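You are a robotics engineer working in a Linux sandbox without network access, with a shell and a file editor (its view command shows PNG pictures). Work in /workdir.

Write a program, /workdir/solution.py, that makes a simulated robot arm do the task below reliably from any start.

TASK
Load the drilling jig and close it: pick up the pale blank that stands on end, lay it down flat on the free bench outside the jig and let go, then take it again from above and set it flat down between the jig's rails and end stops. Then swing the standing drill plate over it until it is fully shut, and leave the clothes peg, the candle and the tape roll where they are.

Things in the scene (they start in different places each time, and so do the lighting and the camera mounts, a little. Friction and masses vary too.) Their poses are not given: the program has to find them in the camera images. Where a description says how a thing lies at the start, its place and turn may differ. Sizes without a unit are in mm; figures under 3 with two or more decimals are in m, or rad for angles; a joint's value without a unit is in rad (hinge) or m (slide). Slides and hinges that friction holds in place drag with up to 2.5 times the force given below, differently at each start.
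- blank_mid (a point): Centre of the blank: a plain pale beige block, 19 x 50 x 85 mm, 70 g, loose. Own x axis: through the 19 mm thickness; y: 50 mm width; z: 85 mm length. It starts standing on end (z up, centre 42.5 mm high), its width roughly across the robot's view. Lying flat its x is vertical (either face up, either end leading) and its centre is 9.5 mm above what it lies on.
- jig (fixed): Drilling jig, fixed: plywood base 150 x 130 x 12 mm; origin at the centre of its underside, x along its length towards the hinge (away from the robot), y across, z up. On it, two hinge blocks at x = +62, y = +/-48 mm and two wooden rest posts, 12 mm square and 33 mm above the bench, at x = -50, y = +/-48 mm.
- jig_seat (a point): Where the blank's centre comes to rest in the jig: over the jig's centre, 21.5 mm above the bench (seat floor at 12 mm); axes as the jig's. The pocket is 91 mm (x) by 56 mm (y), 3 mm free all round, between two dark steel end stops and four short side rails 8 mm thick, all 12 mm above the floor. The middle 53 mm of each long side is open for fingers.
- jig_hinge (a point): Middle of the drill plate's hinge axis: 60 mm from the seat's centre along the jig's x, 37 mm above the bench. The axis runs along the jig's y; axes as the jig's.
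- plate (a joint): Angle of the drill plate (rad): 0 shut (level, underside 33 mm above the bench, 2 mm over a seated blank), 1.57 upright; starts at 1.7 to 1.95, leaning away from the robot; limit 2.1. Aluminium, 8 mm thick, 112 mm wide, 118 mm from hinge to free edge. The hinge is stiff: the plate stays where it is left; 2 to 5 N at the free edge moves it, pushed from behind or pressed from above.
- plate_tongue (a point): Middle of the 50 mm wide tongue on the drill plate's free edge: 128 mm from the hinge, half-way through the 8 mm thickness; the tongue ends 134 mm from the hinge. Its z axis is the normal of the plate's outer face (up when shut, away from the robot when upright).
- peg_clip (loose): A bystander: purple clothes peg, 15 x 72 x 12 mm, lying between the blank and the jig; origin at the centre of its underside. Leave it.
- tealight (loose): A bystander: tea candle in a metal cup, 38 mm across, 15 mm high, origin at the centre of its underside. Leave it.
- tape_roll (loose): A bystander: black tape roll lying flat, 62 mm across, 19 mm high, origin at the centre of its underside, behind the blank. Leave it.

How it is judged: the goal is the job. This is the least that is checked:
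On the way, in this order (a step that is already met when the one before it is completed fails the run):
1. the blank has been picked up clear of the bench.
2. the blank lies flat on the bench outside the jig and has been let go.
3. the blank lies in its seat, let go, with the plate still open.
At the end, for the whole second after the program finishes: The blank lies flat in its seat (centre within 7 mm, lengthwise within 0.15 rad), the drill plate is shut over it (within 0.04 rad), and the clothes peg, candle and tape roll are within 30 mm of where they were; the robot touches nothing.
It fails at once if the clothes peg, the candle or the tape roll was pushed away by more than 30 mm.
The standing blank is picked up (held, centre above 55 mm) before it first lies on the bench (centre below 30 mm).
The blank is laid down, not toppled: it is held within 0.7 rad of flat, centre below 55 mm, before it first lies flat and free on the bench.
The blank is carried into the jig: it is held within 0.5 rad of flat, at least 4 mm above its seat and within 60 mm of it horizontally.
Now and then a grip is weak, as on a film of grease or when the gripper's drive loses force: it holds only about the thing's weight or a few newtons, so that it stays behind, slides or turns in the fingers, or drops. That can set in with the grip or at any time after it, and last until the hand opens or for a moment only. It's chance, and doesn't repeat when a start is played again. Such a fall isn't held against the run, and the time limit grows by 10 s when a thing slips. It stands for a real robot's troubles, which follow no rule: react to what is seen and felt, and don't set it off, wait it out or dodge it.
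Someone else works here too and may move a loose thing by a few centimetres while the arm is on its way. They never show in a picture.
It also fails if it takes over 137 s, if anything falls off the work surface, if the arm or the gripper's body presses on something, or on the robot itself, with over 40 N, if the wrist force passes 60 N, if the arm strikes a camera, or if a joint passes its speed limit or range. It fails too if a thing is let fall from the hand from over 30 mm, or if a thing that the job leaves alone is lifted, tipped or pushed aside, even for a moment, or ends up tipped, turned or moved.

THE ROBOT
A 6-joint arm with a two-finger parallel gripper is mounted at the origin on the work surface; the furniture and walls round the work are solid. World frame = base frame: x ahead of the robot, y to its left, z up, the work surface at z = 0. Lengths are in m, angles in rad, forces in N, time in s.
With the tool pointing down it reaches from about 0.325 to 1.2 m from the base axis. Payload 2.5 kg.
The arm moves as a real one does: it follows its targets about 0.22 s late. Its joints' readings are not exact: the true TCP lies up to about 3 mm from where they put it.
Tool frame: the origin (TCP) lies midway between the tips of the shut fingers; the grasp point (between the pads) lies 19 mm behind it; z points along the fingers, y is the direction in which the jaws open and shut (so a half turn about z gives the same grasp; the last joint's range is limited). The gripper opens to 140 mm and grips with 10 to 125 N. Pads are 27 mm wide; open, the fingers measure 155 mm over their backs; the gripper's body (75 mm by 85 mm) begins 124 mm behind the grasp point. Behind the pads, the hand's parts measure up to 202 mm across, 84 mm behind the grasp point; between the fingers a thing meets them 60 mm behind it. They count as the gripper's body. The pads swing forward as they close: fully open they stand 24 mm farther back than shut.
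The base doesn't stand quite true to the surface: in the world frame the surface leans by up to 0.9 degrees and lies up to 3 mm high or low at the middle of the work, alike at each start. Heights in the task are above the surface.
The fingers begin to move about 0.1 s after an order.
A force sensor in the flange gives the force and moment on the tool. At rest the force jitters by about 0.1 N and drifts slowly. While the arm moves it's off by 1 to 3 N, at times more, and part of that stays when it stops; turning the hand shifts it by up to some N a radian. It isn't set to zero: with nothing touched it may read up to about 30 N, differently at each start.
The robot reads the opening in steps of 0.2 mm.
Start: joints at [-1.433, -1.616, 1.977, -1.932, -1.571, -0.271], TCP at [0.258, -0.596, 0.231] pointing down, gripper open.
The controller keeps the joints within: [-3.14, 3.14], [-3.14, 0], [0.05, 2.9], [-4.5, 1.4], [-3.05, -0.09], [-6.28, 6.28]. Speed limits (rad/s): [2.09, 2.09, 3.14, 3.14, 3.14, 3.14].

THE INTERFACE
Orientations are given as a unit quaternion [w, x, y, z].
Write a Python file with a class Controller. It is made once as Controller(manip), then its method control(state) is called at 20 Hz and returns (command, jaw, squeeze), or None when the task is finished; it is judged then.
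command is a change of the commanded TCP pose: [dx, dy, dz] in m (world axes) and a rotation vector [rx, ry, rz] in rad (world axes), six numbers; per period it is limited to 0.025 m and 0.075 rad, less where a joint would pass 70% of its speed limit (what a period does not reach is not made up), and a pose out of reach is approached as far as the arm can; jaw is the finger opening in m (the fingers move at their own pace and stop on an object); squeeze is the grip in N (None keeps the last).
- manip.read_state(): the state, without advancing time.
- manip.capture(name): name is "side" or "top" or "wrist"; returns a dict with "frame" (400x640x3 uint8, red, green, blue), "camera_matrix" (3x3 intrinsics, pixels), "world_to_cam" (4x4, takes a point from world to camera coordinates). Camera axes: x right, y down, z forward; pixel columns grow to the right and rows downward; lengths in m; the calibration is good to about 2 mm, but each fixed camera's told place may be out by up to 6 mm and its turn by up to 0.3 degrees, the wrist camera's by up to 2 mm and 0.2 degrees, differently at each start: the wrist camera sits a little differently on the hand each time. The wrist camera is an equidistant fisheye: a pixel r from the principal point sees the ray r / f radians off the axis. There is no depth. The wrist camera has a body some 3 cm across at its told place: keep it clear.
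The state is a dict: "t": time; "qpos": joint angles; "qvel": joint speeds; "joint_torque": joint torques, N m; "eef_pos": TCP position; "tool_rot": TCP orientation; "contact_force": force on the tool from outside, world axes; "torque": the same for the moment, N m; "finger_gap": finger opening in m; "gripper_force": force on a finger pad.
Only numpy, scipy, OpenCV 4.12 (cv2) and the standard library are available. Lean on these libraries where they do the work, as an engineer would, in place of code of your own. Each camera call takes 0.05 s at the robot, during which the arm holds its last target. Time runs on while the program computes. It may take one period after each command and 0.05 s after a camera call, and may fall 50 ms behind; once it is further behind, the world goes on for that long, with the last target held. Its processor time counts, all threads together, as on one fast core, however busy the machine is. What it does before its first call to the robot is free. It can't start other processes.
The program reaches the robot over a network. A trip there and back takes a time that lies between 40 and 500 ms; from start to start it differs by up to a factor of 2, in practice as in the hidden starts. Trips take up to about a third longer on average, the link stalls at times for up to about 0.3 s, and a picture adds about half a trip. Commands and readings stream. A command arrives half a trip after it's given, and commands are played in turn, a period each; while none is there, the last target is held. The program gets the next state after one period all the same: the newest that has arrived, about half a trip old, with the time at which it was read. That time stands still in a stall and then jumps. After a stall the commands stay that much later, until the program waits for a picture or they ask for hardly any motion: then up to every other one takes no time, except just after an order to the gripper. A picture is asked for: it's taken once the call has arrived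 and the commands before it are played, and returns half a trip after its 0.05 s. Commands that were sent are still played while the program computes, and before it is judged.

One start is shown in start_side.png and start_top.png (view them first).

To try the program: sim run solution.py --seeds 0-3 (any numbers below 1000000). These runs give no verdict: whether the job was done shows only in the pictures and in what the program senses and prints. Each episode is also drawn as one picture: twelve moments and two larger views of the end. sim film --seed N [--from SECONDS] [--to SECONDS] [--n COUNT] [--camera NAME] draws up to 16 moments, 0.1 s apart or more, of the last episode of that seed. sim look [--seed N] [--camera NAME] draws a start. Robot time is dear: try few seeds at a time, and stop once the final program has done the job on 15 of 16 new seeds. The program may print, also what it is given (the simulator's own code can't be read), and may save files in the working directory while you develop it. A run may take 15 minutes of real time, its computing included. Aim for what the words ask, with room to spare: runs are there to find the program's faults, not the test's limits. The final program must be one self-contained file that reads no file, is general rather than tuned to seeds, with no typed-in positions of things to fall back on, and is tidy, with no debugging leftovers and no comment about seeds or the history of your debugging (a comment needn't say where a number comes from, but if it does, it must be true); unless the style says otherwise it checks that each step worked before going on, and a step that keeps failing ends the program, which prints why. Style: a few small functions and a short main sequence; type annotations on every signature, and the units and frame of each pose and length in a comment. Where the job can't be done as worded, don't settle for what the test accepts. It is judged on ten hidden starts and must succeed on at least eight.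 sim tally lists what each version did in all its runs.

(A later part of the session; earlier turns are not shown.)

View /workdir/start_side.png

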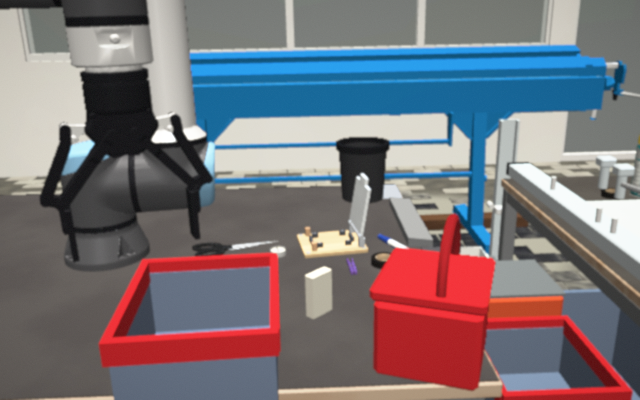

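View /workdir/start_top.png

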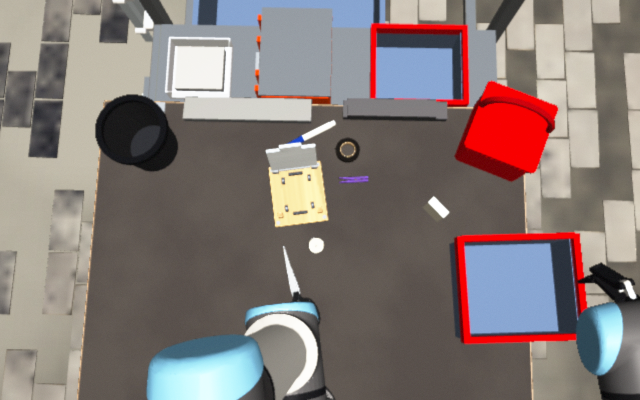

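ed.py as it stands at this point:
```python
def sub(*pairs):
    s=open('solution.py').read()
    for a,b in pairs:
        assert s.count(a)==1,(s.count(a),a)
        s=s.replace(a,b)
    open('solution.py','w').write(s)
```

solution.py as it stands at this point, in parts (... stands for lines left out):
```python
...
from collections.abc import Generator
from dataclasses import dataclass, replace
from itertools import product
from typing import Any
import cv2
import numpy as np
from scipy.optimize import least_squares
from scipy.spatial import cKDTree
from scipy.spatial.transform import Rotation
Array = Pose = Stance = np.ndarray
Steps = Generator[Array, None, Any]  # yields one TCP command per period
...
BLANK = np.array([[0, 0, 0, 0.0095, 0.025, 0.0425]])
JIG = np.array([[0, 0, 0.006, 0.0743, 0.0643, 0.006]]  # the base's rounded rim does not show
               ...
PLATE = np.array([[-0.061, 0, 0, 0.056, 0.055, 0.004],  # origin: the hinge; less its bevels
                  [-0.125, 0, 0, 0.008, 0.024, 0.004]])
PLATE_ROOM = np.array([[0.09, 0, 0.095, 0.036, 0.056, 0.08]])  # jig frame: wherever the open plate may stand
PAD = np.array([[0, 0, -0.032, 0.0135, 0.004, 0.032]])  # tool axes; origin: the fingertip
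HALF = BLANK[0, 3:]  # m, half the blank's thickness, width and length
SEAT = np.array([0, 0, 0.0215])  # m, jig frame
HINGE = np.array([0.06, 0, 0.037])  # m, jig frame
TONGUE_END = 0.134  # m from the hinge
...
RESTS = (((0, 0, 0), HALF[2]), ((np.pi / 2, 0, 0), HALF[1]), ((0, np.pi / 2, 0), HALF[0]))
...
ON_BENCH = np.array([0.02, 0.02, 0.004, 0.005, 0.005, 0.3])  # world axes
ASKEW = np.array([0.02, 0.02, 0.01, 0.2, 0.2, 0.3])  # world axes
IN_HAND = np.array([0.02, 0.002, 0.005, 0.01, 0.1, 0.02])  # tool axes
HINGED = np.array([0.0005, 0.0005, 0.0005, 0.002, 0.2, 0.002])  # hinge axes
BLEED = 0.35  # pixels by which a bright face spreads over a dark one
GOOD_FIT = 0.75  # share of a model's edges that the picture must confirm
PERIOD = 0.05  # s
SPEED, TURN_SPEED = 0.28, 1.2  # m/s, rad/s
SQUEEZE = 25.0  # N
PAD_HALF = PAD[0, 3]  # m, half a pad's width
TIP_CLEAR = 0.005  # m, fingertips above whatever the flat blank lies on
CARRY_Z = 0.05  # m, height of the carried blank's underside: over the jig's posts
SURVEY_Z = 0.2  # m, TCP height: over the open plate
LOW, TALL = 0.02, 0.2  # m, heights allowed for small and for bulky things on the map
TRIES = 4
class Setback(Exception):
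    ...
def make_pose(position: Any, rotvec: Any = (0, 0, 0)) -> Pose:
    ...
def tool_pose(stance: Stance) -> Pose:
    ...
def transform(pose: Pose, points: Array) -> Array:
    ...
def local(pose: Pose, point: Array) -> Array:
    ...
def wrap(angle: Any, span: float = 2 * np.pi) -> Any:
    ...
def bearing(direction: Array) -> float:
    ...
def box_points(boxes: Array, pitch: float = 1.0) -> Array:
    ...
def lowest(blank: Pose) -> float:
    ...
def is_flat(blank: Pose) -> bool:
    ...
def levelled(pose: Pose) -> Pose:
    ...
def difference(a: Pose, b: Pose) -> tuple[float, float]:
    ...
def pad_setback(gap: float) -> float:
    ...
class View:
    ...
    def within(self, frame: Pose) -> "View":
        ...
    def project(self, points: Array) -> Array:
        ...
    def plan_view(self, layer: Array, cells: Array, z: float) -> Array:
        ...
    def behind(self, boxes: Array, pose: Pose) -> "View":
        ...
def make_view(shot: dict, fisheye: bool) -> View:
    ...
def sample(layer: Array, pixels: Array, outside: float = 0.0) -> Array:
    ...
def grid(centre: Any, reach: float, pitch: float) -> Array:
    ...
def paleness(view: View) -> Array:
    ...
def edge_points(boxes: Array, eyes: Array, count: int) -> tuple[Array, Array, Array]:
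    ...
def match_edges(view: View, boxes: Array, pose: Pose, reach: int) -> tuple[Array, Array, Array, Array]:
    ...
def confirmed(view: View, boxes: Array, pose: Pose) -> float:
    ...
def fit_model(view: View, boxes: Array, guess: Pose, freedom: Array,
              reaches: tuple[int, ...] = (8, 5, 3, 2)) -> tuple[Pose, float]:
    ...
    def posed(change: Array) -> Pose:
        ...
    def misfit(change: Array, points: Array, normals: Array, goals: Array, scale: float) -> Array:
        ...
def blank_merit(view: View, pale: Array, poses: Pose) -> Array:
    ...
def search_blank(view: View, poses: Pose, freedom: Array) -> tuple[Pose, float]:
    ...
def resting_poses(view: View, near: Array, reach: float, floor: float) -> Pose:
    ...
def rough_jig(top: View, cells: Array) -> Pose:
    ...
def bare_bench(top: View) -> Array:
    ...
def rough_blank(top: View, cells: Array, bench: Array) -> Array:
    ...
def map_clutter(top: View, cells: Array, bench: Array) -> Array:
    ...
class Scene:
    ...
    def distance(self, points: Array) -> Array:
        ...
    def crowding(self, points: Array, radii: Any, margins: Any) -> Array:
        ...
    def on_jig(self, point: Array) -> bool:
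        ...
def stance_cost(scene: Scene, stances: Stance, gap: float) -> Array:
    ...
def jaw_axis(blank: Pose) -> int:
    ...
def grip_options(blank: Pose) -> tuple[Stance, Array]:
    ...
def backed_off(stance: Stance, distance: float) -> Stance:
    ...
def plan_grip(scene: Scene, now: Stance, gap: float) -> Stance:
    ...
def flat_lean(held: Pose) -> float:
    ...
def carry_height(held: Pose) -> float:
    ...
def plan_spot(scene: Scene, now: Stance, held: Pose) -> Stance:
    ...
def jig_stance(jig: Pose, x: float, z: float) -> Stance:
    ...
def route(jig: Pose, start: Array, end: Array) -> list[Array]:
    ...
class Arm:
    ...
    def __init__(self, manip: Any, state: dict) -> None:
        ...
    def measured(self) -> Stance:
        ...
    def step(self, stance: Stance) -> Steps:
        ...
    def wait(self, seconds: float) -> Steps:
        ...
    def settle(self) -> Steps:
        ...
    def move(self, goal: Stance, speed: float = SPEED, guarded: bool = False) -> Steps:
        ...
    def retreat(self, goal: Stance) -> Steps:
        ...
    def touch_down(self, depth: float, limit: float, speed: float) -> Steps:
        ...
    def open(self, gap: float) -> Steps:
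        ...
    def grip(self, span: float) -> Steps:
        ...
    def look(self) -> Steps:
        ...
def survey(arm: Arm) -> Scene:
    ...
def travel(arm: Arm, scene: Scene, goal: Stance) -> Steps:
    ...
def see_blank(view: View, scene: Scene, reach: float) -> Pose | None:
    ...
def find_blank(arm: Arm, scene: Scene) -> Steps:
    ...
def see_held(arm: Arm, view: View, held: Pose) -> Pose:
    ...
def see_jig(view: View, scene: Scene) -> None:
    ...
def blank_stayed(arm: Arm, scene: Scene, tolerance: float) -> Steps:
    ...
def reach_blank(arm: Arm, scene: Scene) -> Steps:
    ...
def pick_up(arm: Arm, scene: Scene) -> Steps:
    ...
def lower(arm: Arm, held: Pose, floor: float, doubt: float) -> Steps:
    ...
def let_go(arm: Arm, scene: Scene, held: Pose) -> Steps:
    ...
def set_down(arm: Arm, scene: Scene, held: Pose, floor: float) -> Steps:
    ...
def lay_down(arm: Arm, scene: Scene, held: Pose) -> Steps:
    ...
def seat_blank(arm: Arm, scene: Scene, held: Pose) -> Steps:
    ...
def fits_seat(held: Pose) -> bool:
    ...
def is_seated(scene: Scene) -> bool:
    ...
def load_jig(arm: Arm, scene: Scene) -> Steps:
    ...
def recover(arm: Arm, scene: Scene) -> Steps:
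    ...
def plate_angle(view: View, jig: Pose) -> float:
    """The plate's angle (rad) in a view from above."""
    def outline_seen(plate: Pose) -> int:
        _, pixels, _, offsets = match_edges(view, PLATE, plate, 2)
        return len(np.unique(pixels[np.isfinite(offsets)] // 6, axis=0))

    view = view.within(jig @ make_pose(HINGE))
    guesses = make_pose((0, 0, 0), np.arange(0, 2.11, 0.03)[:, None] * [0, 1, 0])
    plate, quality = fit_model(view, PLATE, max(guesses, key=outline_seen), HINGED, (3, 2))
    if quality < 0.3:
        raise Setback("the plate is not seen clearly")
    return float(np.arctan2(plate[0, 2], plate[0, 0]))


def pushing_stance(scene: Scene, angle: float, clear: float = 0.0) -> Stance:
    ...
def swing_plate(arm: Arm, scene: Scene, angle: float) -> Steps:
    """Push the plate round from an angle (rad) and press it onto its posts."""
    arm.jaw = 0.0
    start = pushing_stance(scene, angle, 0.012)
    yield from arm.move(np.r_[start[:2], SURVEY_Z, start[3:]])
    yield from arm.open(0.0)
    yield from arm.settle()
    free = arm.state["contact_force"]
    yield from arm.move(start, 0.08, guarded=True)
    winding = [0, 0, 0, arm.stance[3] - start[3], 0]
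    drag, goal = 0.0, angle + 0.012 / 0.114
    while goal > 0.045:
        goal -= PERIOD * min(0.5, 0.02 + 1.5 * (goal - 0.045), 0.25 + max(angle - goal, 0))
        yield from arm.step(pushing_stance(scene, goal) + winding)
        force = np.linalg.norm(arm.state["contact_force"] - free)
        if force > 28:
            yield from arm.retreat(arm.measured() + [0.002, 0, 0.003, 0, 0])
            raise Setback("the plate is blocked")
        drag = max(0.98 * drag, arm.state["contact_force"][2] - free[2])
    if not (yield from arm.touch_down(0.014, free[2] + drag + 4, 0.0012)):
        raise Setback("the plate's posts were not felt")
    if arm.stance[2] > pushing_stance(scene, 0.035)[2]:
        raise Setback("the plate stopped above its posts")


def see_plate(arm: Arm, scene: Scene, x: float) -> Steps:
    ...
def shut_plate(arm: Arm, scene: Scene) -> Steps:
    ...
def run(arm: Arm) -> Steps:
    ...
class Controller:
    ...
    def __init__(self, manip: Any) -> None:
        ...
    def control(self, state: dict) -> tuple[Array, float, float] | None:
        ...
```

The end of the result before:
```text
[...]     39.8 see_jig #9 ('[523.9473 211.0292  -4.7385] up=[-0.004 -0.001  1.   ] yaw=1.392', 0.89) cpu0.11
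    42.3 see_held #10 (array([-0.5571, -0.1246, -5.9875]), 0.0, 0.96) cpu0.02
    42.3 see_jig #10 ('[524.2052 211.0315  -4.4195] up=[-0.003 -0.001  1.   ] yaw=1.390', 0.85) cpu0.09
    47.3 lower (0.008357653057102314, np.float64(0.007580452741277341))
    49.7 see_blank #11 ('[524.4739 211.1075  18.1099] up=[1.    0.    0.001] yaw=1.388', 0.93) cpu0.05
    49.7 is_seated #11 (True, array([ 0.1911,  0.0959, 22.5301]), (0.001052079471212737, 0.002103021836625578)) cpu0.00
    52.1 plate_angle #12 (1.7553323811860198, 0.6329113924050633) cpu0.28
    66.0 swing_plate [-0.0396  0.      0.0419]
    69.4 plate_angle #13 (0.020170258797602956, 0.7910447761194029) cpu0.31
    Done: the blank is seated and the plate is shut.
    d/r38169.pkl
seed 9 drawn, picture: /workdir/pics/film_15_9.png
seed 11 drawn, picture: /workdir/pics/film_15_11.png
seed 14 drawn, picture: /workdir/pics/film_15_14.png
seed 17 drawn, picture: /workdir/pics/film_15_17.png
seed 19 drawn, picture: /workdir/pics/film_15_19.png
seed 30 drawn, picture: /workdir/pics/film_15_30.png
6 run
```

```bash
cd /workdir; cat > t5.py <<'E'
import sys,pickle,numpy as np,cv2,solution as S,viz,time
np.set_printoptions(precision=2,suppress=True,linewidth=170)
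ims=[]
for r in '85280 87365 51306 21195 91598 38169 25738 11746 1380 71400 83906'.split():
    L=pickle.load(open(f'd/r{r}.pkl','rb'));k,i0,_,j=L['ev'][-1]
    for i in range(i0+1,min(len(L['shots']),i0+4)):
        v=S.make_view(L['shots'][i][0],True);jj=S.fit_model(v,S.JIG[:1],j,S.ON_BENCH/10,(3,2))[0]
        w=v.within(jj@S.make_pose(S.HINGE));A=np.arange(0,2.11,.03);sc=[]
        for a in A:
            _,px,_,of=S.match_edges(w,S.PLATE,S.make_pose((0,0,0),(0,a,0)),2)
            n=lambda m:len(np.unique(px[m]//6,axis=0))
            sc.append((n(np.isfinite(of)),n(abs(of)<1),n(of==of)))
        sc=np.array(sc);m=sc[:,1]-.5*(sc[:,2]-sc[:,0]);b=m.argmax();o=np.where(abs(A-A[b])>.25,m,-99).argmax()
        t=time.process_time();pa=S.plate_angle(v,jj)
        print(r,i,'old %.2f new %.2f'%(A[sc[:,0].argmax()],A[b]),sc[b],m[b],'second %.2f'%A[o],sc[o],m[o],'fn %.3f %.2f'%(pa,time.process_time()-t))
        if r in('85280','91598','21195') and i==i0+2:
            im=viz.base(v,3);viz.draw(im,w,S.PLATE,S.make_pose((0,0,0),(0,.47,0)),k=3);ims.append(im[0:560,780:1260])
cv2.imwrite('m.png',np.hstack(ims))
E
OMP_NUM_THREADS=1 python3 t5.py
```

View /workdir/m.png

```text
85280 12 old 1.86 new 1.86 [ 92  47 101] 42.5 second 0.24 [57 38 88] 22.5 fn 1.836 0.20
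85280 13 old 0.48 new 0.00 [72 72 78] 69.0 second 1.59 [50 49 62] 43.0 fn 0.481 0.23
85280 14 old 0.09 new 0.03 [73 59 79] 56.0 second 1.29 [38 30 50] 24.0 fn 0.018 0.22
87365 12 old 1.71 new 1.71 [83 48 93] 43.0 second 0.21 [57 45 88] 29.5 fn 1.714 0.26
87365 13 old 0.03 new 0.00 [71 68 78] 64.5 second 0.57 [66 47 83] 38.5 fn 0.012 0.27
51306 12 old 1.74 new 1.74 [90 80 98] 76.0 second 0.51 [59 45 80] 34.5 fn 1.731 0.27
51306 13 old 0.00 new 0.00 [74 74 80] 71.0 second 0.54 [64 46 84] 36.0 fn 0.010 0.23
21195 13 old 1.86 new 1.86 [ 95  85 106] 79.5 second 0.54 [50 35 82] 19.0 fn 1.854 0.25
21195 14 old 0.48 new 0.00 [73 72 79] 69.0 second 1.59 [53 41 66] 34.5 fn 0.479 0.27
21195 15 old 0.15 new 0.06 [73 71 79] 68.0 second 0.36 [51 35 87] 17.0 fn 0.055 0.27
91598 16 old 1.89 new 1.89 [105  87 111] 84.0 second 0.15 [53 40 88] 22.5 fn 1.898 0.27
91598 17 old 0.48 new 0.00 [70 70 77] 66.5 second 1.59 [50 42 59] 37.5 fn 0.458 0.26
91598 18 old 0.15 new 0.03 [72 70 79] 66.5 second 0.33 [58 38 80] 27.0 fn 0.039 0.19
38169 12 old 1.77 new 1.77 [103  74 105] 73.0 second 0.51 [57 39 81] 27.0 fn 1.755 0.26
38169 13 old 0.00 new 0.00 [73 72 79] 69.0 second 1.59 [51 40 62] 34.5 fn 0.020 0.23
25738 12 old 1.86 new 1.80 [ 77  51 103] 38.0 second 0.42 [59 36 84] 23.5 fn 1.856 0.26
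25738 13 old 0.00 new 0.00 [72 72 78] 69.0 second 0.54 [65 49 86] 38.5 fn 0.009 0.24
11746 13 old 1.86 new 1.86 [103  74 108] 71.5 second 0.00 [53 42 79] 29.0 fn 1.842 0.33
11746 14 old 0.48 new 0.00 [73 72 79] 69.0 second 0.54 [61 45 86] 32.5 fn 0.465 0.28
1380 12 old 1.77 new 1.83 [ 90  77 105] 69.5 second 1.50 [47 43 75] 29.0 fn 1.785 0.27
1380 13 old 0.48 new 0.03 [72 70 86] 63.0 second 0.54 [64 46 87] 34.5 fn 0.480 0.23
71400 14 old 1.89 new 1.89 [ 97  62 108] 56.5 second 0.54 [58 38 83] 25.5 fn 1.906 0.24
71400 15 old 0.18 new 0.06 [72 63 78] 60.0 second 1.29 [38 30 49] 24.5 fn 0.046 0.27
83906 12 old 1.77 new 1.77 [88 72 95] 68.5 second 0.54 [58 42 87] 27.5 fn 1.760 0.21
83906 13 old 0.15 new 0.03 [72 67 78] 64.0 second 0.39 [59 38 92] 21.5 fn 0.042 0.25
```

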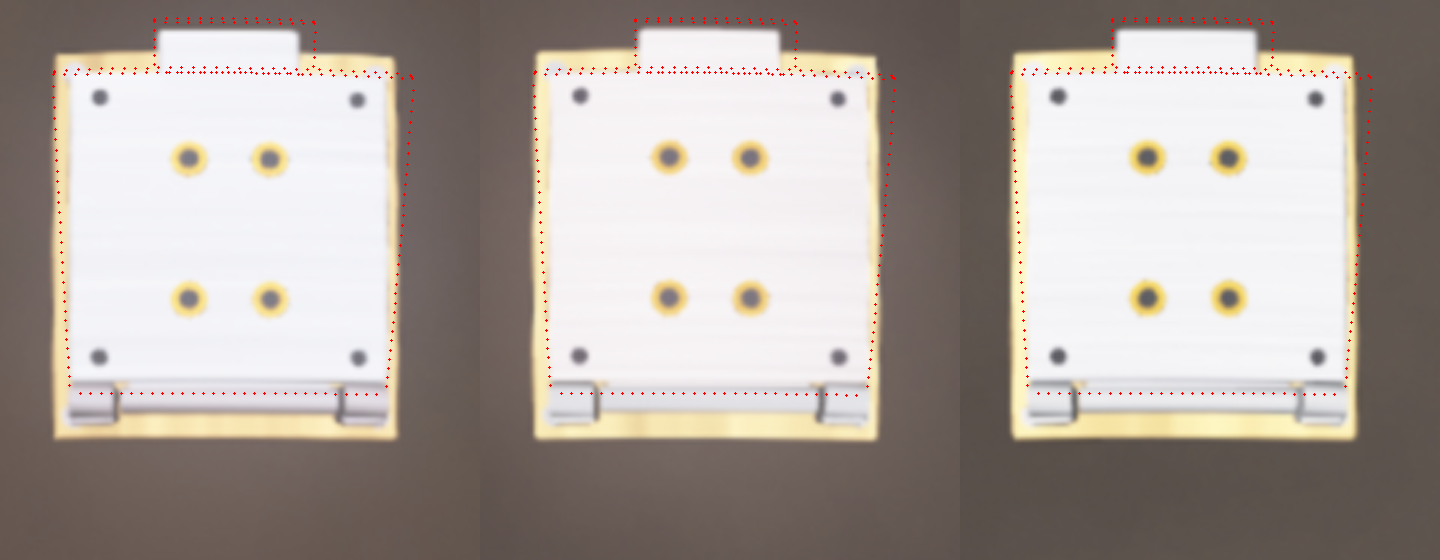

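```bash
cd /workdir; python3 - <<'E'
from ed import sub
sub(('''    def outline_seen(plate: Pose) -> int:
        _, pixels, _, offsets = match_edges(view, PLATE, plate, 2)
        return len(np.unique(pixels[np.isfinite(offsets)] // 6, axis=0))
''','''    def outline_seen(plate: Pose) -> float:
        """Length of outline that is confirmed, less half of what is missing."""
        _, pixels, _, offsets = match_edges(view, PLATE, plate, 2)
        seen, missing = (len(np.unique(pixels[part] // 6, axis=0)) for part in (np.abs(offsets) < 1, np.isinf(offsets)))
        return seen - missing / 2
'''),
("np.arange(0, 2.11, 0.03)","np.arange(0, 2.11, 0.015)"),
('''    if arm.stance[2] > pushing_stance(scene, 0.035)[2]:
        raise Setback("the plate stopped above its posts")
''','''    if not -0.006 < arm.stance[2] - pushing_stance(scene, 0)[2] < 0.004:
        raise Setback("the plate did not stop at the height of its posts")
'''))
E
OMP_NUM_THREADS=1 python3 t5.py | awk '{print $1,$2,$(NF-1),$NF}' | paste - - - - -
cat > inj.py <<'E'

MODE='@'
_done=[0]
def _drop(arm):
    _done[0]=1; arm.jaw=arm.span+0.02; sp=arm.span
    yield from arm.wait(0.6); arm.jaw=0; print('injected',MODE)
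    yield from arm.wait(3)
_sd,_sb2=set_down,seat_blank
def set_down(arm,scene,held,floor):
    if MODE in 'AD' and not _done[0]:
        s=arm.stance.copy(); s[4]*=0.3 if MODE=='A' else -0.8
        yield from arm.move(s); s=s.copy(); s[2]-=lowest(tool_pose(s)@held)-0.008
        yield from arm.move(s); yield from _drop(arm)
    yield from _sd(arm,scene,held,floor)
def seat_blank(arm,scene,held):
    if MODE in 'BC' and not _done[0]:
        yield from travel(arm,scene,jig_stance(scene.jig,-0.03,carry_height(held)))
        if MODE=='B': s=jig_stance(scene.jig,-0.028,0.046); s[3]+=.25
        else: s=jig_stance(scene.jig,-0.003,0.04); s[1]+=0.013
        yield from arm.move(s); yield from _drop(arm)
    yield from _sb2(arm,scene,held)
def shut_plate(arm,scene):
    yield from arm.wait(.1)
E
for p in A:2 B:3 C:5; do (cat solution.py dbg.py; sed "s/@'/${p%:*}'/" inj.py) > dev.py; sim run dev.py --seeds ${p#*:} | cut -c1-170; done
```

```text
85280 12 1.836 0.50	85280 13 0.028 0.48	85280 14 0.015 0.56	87365 12 1.714 0.52	87365 13 0.010 0.46
51306 12 1.731 0.49	51306 13 0.010 0.52	21195 13 1.854 0.43	21195 14 0.020 0.51	21195 15 0.043 0.43
91598 16 1.898 0.49	91598 17 0.018 0.51	91598 18 0.029 0.54	38169 12 1.755 0.49	38169 13 0.020 0.51
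25738 12 1.856 0.53	25738 13 0.009 0.47	11746 13 1.842 0.49	11746 14 0.018 0.43	1380 12 1.816 0.50
1380 13 0.025 0.48	71400 14 1.906 0.51	71400 15 0.037 0.52	83906 12 1.760 0.51	83906 13 0.024 0.53
seed 2: ran (73.03 s, 1.13 s of it while the program computed)
  peaks (forces smoothed over 0.04 s; joint_speed as a share of its limit): {'wrist_N': 24.31, 'joint_speed': 0.39}; upsets: ['blank was moved 19 mm at 7.1 s']
  printed:
    4.3 see_blank #1 ('[ 505.5128 -183.0212   43.4405] up=[0. 0. 1.] yaw=-2.159', 1.0) cpu0.32
    8.0 see_blank #2 ('[ 521.1992 -191.5408   40.839 ] up=[ 0.002 -0.     1.   ] yaw=-2.156', 1.0) cpu0.36
    10.4 see_blank #3 ('[ 521.4572 -191.5207   40.6298] up=[ 0.001 -0.     1.   ] yaw=-2.153', 1.0) cpu0.05
    13.7 see_blank #4 ('[ 521.4493 -191.5406   40.9849] up=[0.002 0.001 1.   ] yaw=-2.157', 1.0) cpu0.05
    16.5 see_held #5 (array([-10.4445,   0.8952,  -7.8896]), -1.045, 1.0) cpu0.02
    16.5 pick_up [ 0.5266 -0.1949  0.0842  2.5597  0.5236]
    16.5 plan_spot #5 [ 0.3386 -0.198   0.0837  0.4653 -1.0454] cpu0.15
    21.8 see_held #6 (array([-11.6211,   1.0458,  -5.8163]), -1.025, 0.98) cpu0.02
    injected A
    25.4 s: the blank slipped out of the fingers
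    29.4 see_blank #7 ('[ 358.325  -185.5609    9.8306] up=[-1. -0. -0.] yaw=2.227', 1.0) cpu0.31
    32.4 see_blank #8 ('[ 358.3901 -184.5078    6.2037] up=[-1.  0. -0.] yaw=2.231', 1.0) cpu0.05
    35.9 see_blank #9 ('[ 358.6615 -184.3393    4.5477] up=[-1.    -0.     0.002] yaw=2.228', 1.0) cpu0.05
    38.9 see_held #10 (array([-0.2696,  1.0857, -5.4358]), -0.016, 0.94) cpu0.02
    38.9 pick_up [ 0.3587 -0.1843  0.0531  0.66    0.    ]
    38.9 plan_spot #10 [ 0.3546 -0.1527  0.0548 -0.1254 -0.0161] cpu0.10
    42.1 see_held #11 (array([-0.2696,  1.0857, -5.4358]), -0.016, 0.93) cpu0.02
    47.4 lower (-0.004950314469480791, -0.005)
    50.3 see_blank #12 ('[ 355.444  -151.9449    4.498 ] up=[-1.    -0.     0.001] yaw=1.442', 1.0) cpu0.04
    53.7 see_blank #13 ('[ 355.4173 -152.119     4.5781] up=[-1.    -0.     0.002] yaw=1.440', 1.0) cpu0.04
    56.3 see_held #14 (array([-0.3713,  1.0248, -5.4118]), -0.025, 0.96) cpu0.02
    56.3 pick_up [ 0.3554 -0.1519  0.053  -0.1293  0.    ]
    59.8 see_held #15 (array([-0.3713,  1.0248, -5.4118]), -0.025, 0.96) cpu0.02
    59.8 see_jig #15 ('[525.4694 216.9916  -5.6472] up=[-0.004  0.     1.   ] yaw=1.406', 0.95) cpu0.11
    63.1 see_held #16 (array([-0.3713,  1.0248, -5.4118]), -0.025, 0.94) cpu0.02
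    63.1 see_jig #16 ('[525.5743 216.8807  -5.0479] up=[-0.003  0.001  1.   ] yaw=1.406', 0.83) cpu0.10
    68.7 lower (0.006255368634015613, np.float64(0.006952089348858425))
    71.2 see_blank #17 ('[526.0619 216.9366  17.7244] up=[-1.     0.    -0.001] yaw=1.403', 0.94) cpu0.06
    71.2 is_seated #17 (True, array([ 0.3949,  0.1649, 22.7735]), (0.0013435102690421907, 0.004260919976300912)) cpu0.00
    Done: the blank is seated and the plate is shut.
    d/r6928.pkl
seed 2 drawn, picture: /workdir/pics/film_16_2.png
1 run
seed 3: ran (90.06 s, 1.87 s of it while the program computed)
  peaks (forces smoothed over 0.04 s; joint_speed as a share of its limit): {'wrist_N': 14.5, 'joint_speed': 0.43}; upsets: ['blank was moved 25 mm at 3.1 s']
  printed:
    4.2 see_blank #1 ('[ 468.1086 -111.8404   44.5418] up=[ 0. -0.  1.] yaw=-1.836', 0.93) cpu0.32
    7.9 see_blank #2 ('[ 467.5441 -110.4972   39.9025] up=[0.001 0.    1.   ] yaw=-1.834', 0.98) cpu0.06
    11.9 see_blank #3 ('[ 467.154  -110.5255   39.9394] up=[-0.002  0.001  1.   ] yaw=-1.836', 0.97) cpu0.06
    14.4 see_held #4 (array([-11.2094,   0.1289,  -5.7242]), -0.871, 0.79) cpu0.02
    14.4 pick_up [ 0.4719 -0.1117  0.0829  2.8781  0.6981]
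    14.4 plan_spot #4 [ 0.4472 -0.2405  0.0829  0.7837 -0.871 ] cpu0.09
    19.6 see_held #5 (array([-11.2094,   0.1289,  -5.7242]), -0.871, 0.92) cpu0.01
    24.9 lower (-0.0011099343033739006, -0.0025977717986149576)
    28.3 see_blank #6 ('[ 456.0552 -231.6313    7.9491] up=[-1.    -0.     0.001] yaw=2.351', 1.0) cpu0.05
    31.6 see_blank #7 ('[ 456.1534 -231.4475    7.2149] up=[-1.    -0.001  0.002] yaw=2.352', 1.0) cpu0.06
    34.1 see_held #8 (array([-0.199 ,  0.0616, -5.7936]), -0.002, 0.83) cpu0.02
    34.1 pick_up [ 0.4561 -0.2316  0.0538  0.7801  0.    ]
    injected B
    38.5 s: the blank slipped out of the fingers
    42.1 see_blank #9 ('[501.8796  89.623   31.2505] up=[-1.    -0.01  -0.024] yaw=1.952', 1.0) cpu0.76
    42.1 is_seated #9 (False, array([-20.5759,   0.2678,  31.2779]), (0.022782541209285353, 0.3201262376569047)) cpu0.00
    45.0 see_blank #10 ('[502.5021  90.0918  25.9531] up=[-1.    -0.    -0.002] yaw=1.944', 0.89) cpu0.05
    51.3 see_blank #11 ('[500.2623  88.6662  29.6657] up=[-0.997 -0.056 -0.062] yaw=1.942', 0.91) cpu0.67
    53.9 see_held #12 (array([ 2.6054, -0.5104, -6.2405]), 0.063, 0.83) cpu0.02
    53.9 pick_up [0.5025 0.0901 0.0573 0.3734 0.    ]
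    55.5 see_held #13 (array([ 2.6054, -0.5104, -6.2405]), 0.063, 0.86) cpu0.02
    55.5 see_jig #13 ('[521.6637  95.6913  -2.3298] up=[ 0.001 -0.001  1.   ] yaw=1.627', 0.94) cpu0.09
    58.5 see_held #14 (array([ 2.6054, -0.5104, -6.2405]), 0.063, 0.84) cpu0.02
    58.5 see_jig #14 ('[521.7399  95.9735  -2.3403] up=[ 0.004 -0.001  1.   ] yaw=1.629', 0.86) cpu0.11
    60.7 s: the hand met something on its way
    62.7 see_held #15 (array([ 2.6054, -0.5104, -6.2405]), 0.063, 0.84) cpu0.02
    64.1 see_held #16 (array([ 2.6054, -0.5104, -6.2405]), 0.063, 0.78) cpu0.02
    64.1 see_jig #16 ('[521.6104  95.7764  -2.1232] up=[ 0.002 -0.     1.   ] yaw=1.629', 0.93) cpu0.11
    67.2 see_held #17 (array([ 2.6054, -0.5104, -6.2405]), 0.063, 0.76) cpu0.02
    67.2 see_jig #17 ('[521.7693  95.8774  -2.6423] up=[ 0.002 -0.001  1.   ] yaw=1.627', 0.87) cpu0.11
    69.5 s: the hand met something on its way
    71.6 see_held #18 (array([ 2.6054, -0.5104, -6.2405]), 0.063, 0.8) cpu0.02
    73.0 see_held #19 (array([ 2.6054, -0.5104, -6.2405]), 0.063, 0.76) cpu0.02
    73.0 see_jig #19 ('[521.6341  95.8136  -2.2267] up=[ 0.002 -0.001  1.   ] yaw=1.630', 0.96) cpu0.10
    76.2 see_held #20 (array([ 2.6054, -0.5104, -6.2405]), 0.063, 0.76) cpu0.02
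    76.2 see_jig #20 ('[521.732   95.8493  -2.6996] up=[ 0.002 -0.001  1.   ] yaw=1.627', 0.87) cpu0.10
    78.7 s: the hand met something on its way
    80.7 see_held #21 (array([ 2.6632, -0.2597, -7.4151]), 0.047, 0.98) cpu0.02
    82.1 see_held #22 (array([ 2.6632, -0.2597, -7.4151]), 0.047, 0.96) cpu0.02
    82.1 see_jig #22 ('[521.6979  95.8013  -2.1148] up=[0.003 0.    1.   ] yaw=1.629', 0.94) cpu0.08
    85.3 see_held #23 (array([ 2.6632, -0.2597, -7.4151]), 0.047, 0.94) cpu0.02
    85.3 see_jig #23 ('[521.7043  95.8951  -2.5899] up=[ 0.003 -0.     1.   ] yaw=1.629', 0.82) cpu0.11
    88.3 s: the hand met something on its way
    Stopped: the blank could not be loaded.
    d/r15546.pkl
seed 3 drawn, picture: /workdir/pics/film_17_3.png
1 run
seed 5: ran (99.82 s, 2.16 s of it while the program computed)
  peaks (forces smoothed over 0.04 s; joint_speed as a share of its limit): {'wrist_N': 33.38, 'joint_speed': 0.46}
  printed:
    4.5 see_blank #1 ('[ 417.5481 -113.2872   43.2176] up=[-0. -0.  1.] yaw=1.491', 1.0) cpu0.05
    8.6 see_blank #2 ('[ 418.0233 -111.1039   37.4061] up=[-0.003 -0.004  1.   ] yaw=1.508', 1.0) cpu0.39
    12.9 see_blank #3 ('[ 417.6179 -110.679    37.1264] up=[-0.    -0.005  1.   ] yaw=1.465', 0.97) cpu0.04
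    15.7 see_held #4 (array([-10.5047,   0.7701,  -4.7934]), -0.793, 1.0) cpu0.02
    15.7 pick_up [ 0.4216 -0.1113  0.0824  3.0792  0.7854]
    15.7 plan_spot #4 [ 0.6183 -0.2669  0.0827  3.0792 -0.7926] cpu0.11
    20.2 see_held #5 (array([-11.3469,   0.9031,  -4.1885]), -0.771, 0.98) cpu0.02
    24.5 lower (0.0005922818542788352, -0.005)
    31.4 see_blank #6 ('[ 603.0042 -266.066     8.3925] up=[ 1. -0. -0.] yaw=1.506', 1.0) cpu0.04
    34.3 see_blank #7 ('[ 603.0249 -266.2625    7.8873] up=[ 1.    -0.    -0.002] yaw=1.504', 1.0) cpu0.05
    37.0 see_held #8 (array([-0.197 ,  1.0859, -5.3987]), -0.014, 0.96) cpu0.02
    37.0 pick_up [ 0.603  -0.2661  0.0536  6.2184  0.    ]
    injected C
    42.5 s: the blank slipped out of the fingers
    46.3 see_blank #9 ('[394.7263 238.6179  15.1668] up=[ 1.     0.    -0.001] yaw=1.497', 0.91) cpu0.06
    46.3 is_seated #9 (False, array([-0.3767,  0.9921, 15.1841]), (0.006404421665637376, 0.0014413796312492567)) cpu0.00
    48.3 see_blank #10 ('[393.6838 240.5179  21.3154] up=[-0.97   0.243  0.02 ] yaw=1.505', 0.92) cpu0.63
    51.0 see_blank #11 ('[393.4726 240.5599  21.9615] up=[-0.97  -0.245 -0.008] yaw=-1.634', 0.93) cpu0.64
    57.1 see_blank #12 ('[392.7795 240.5999  20.4877] up=[-0.961 -0.257 -0.103] yaw=-1.626', 0.94) cpu0.67
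    60.1 see_held #13 (array([ 0.6942, -0.0039, -5.0541]), -0.109, 0.76) cpu0.02
    60.1 pick_up [0.3935 0.2406 0.0649 6.2198 0.    ]
    60.1 plan_spot #13 [ 0.3843  0.4091  0.0649  6.2198 -0.1087] cpu0.16
    63.5 see_held #14 (array([-2.1332,  0.3773,  0.9818]), -0.115, 0.82) cpu0.02
    74.1 lower (-0.01028290253111928, 0.0)
    77.1 see_blank #15 ('[385.5723 410.6756   3.3891] up=[-1.  0. -0.] yaw=-1.660', 1.0) cpu0.06
    78.7 see_blank #16 ('[385.7185 410.7262   3.1813] up=[-1.     0.    -0.001] yaw=-1.659', 1.0) cpu0.04
    81.5 see_blank #17 ('[385.7407 410.415    2.1889] up=[-1.     0.    -0.002] yaw=-1.662', 1.0) cpu0.04
    84.1 see_held #18 (array([-0.2259,  1.0561, -4.7122]), -0.011, 0.96) cpu0.02
    84.1 pick_up [0.3857 0.4107 0.0541 6.1953 0.    ]
    86.1 see_held #19 (array([-0.2259,  1.0561, -4.7122]), -0.011, 1.0) cpu0.02
    86.1 see_jig #19 ('[391.0763 239.0737  -7.8352] up=[-0.005 -0.001  1.   ] yaw=1.494', 0.98) cpu0.10
    89.6 see_held #20 (array([-0.2259,  1.0561, -4.7122]), -0.011, 0.98) cpu0.02
    89.6 see_jig #20 ('[391.1399 239.119   -7.0046] up=[-0.002 -0.001  1.   ] yaw=1.494', 0.83) cpu0.12
    95.2 lower (0.004448882009196742, np.float64(0.004995416430481948))
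    97.8 see_blank #21 ('[391.534  239.4028  16.6089] up=[-1.     0.     0.001] yaw=-1.650', 0.94) cpu0.06
    97.8 is_seated #21 (True, array([ 0.3199,  0.2827, 23.6146]), (0.002157316687633097, 0.0028244470844607803)) cpu0.00
    Done: the blank is seated and the plate is shut.
    d/r3893.pkl
seed 5 drawn, picture: /workdir/pics/film_18_5.png
1 run
```

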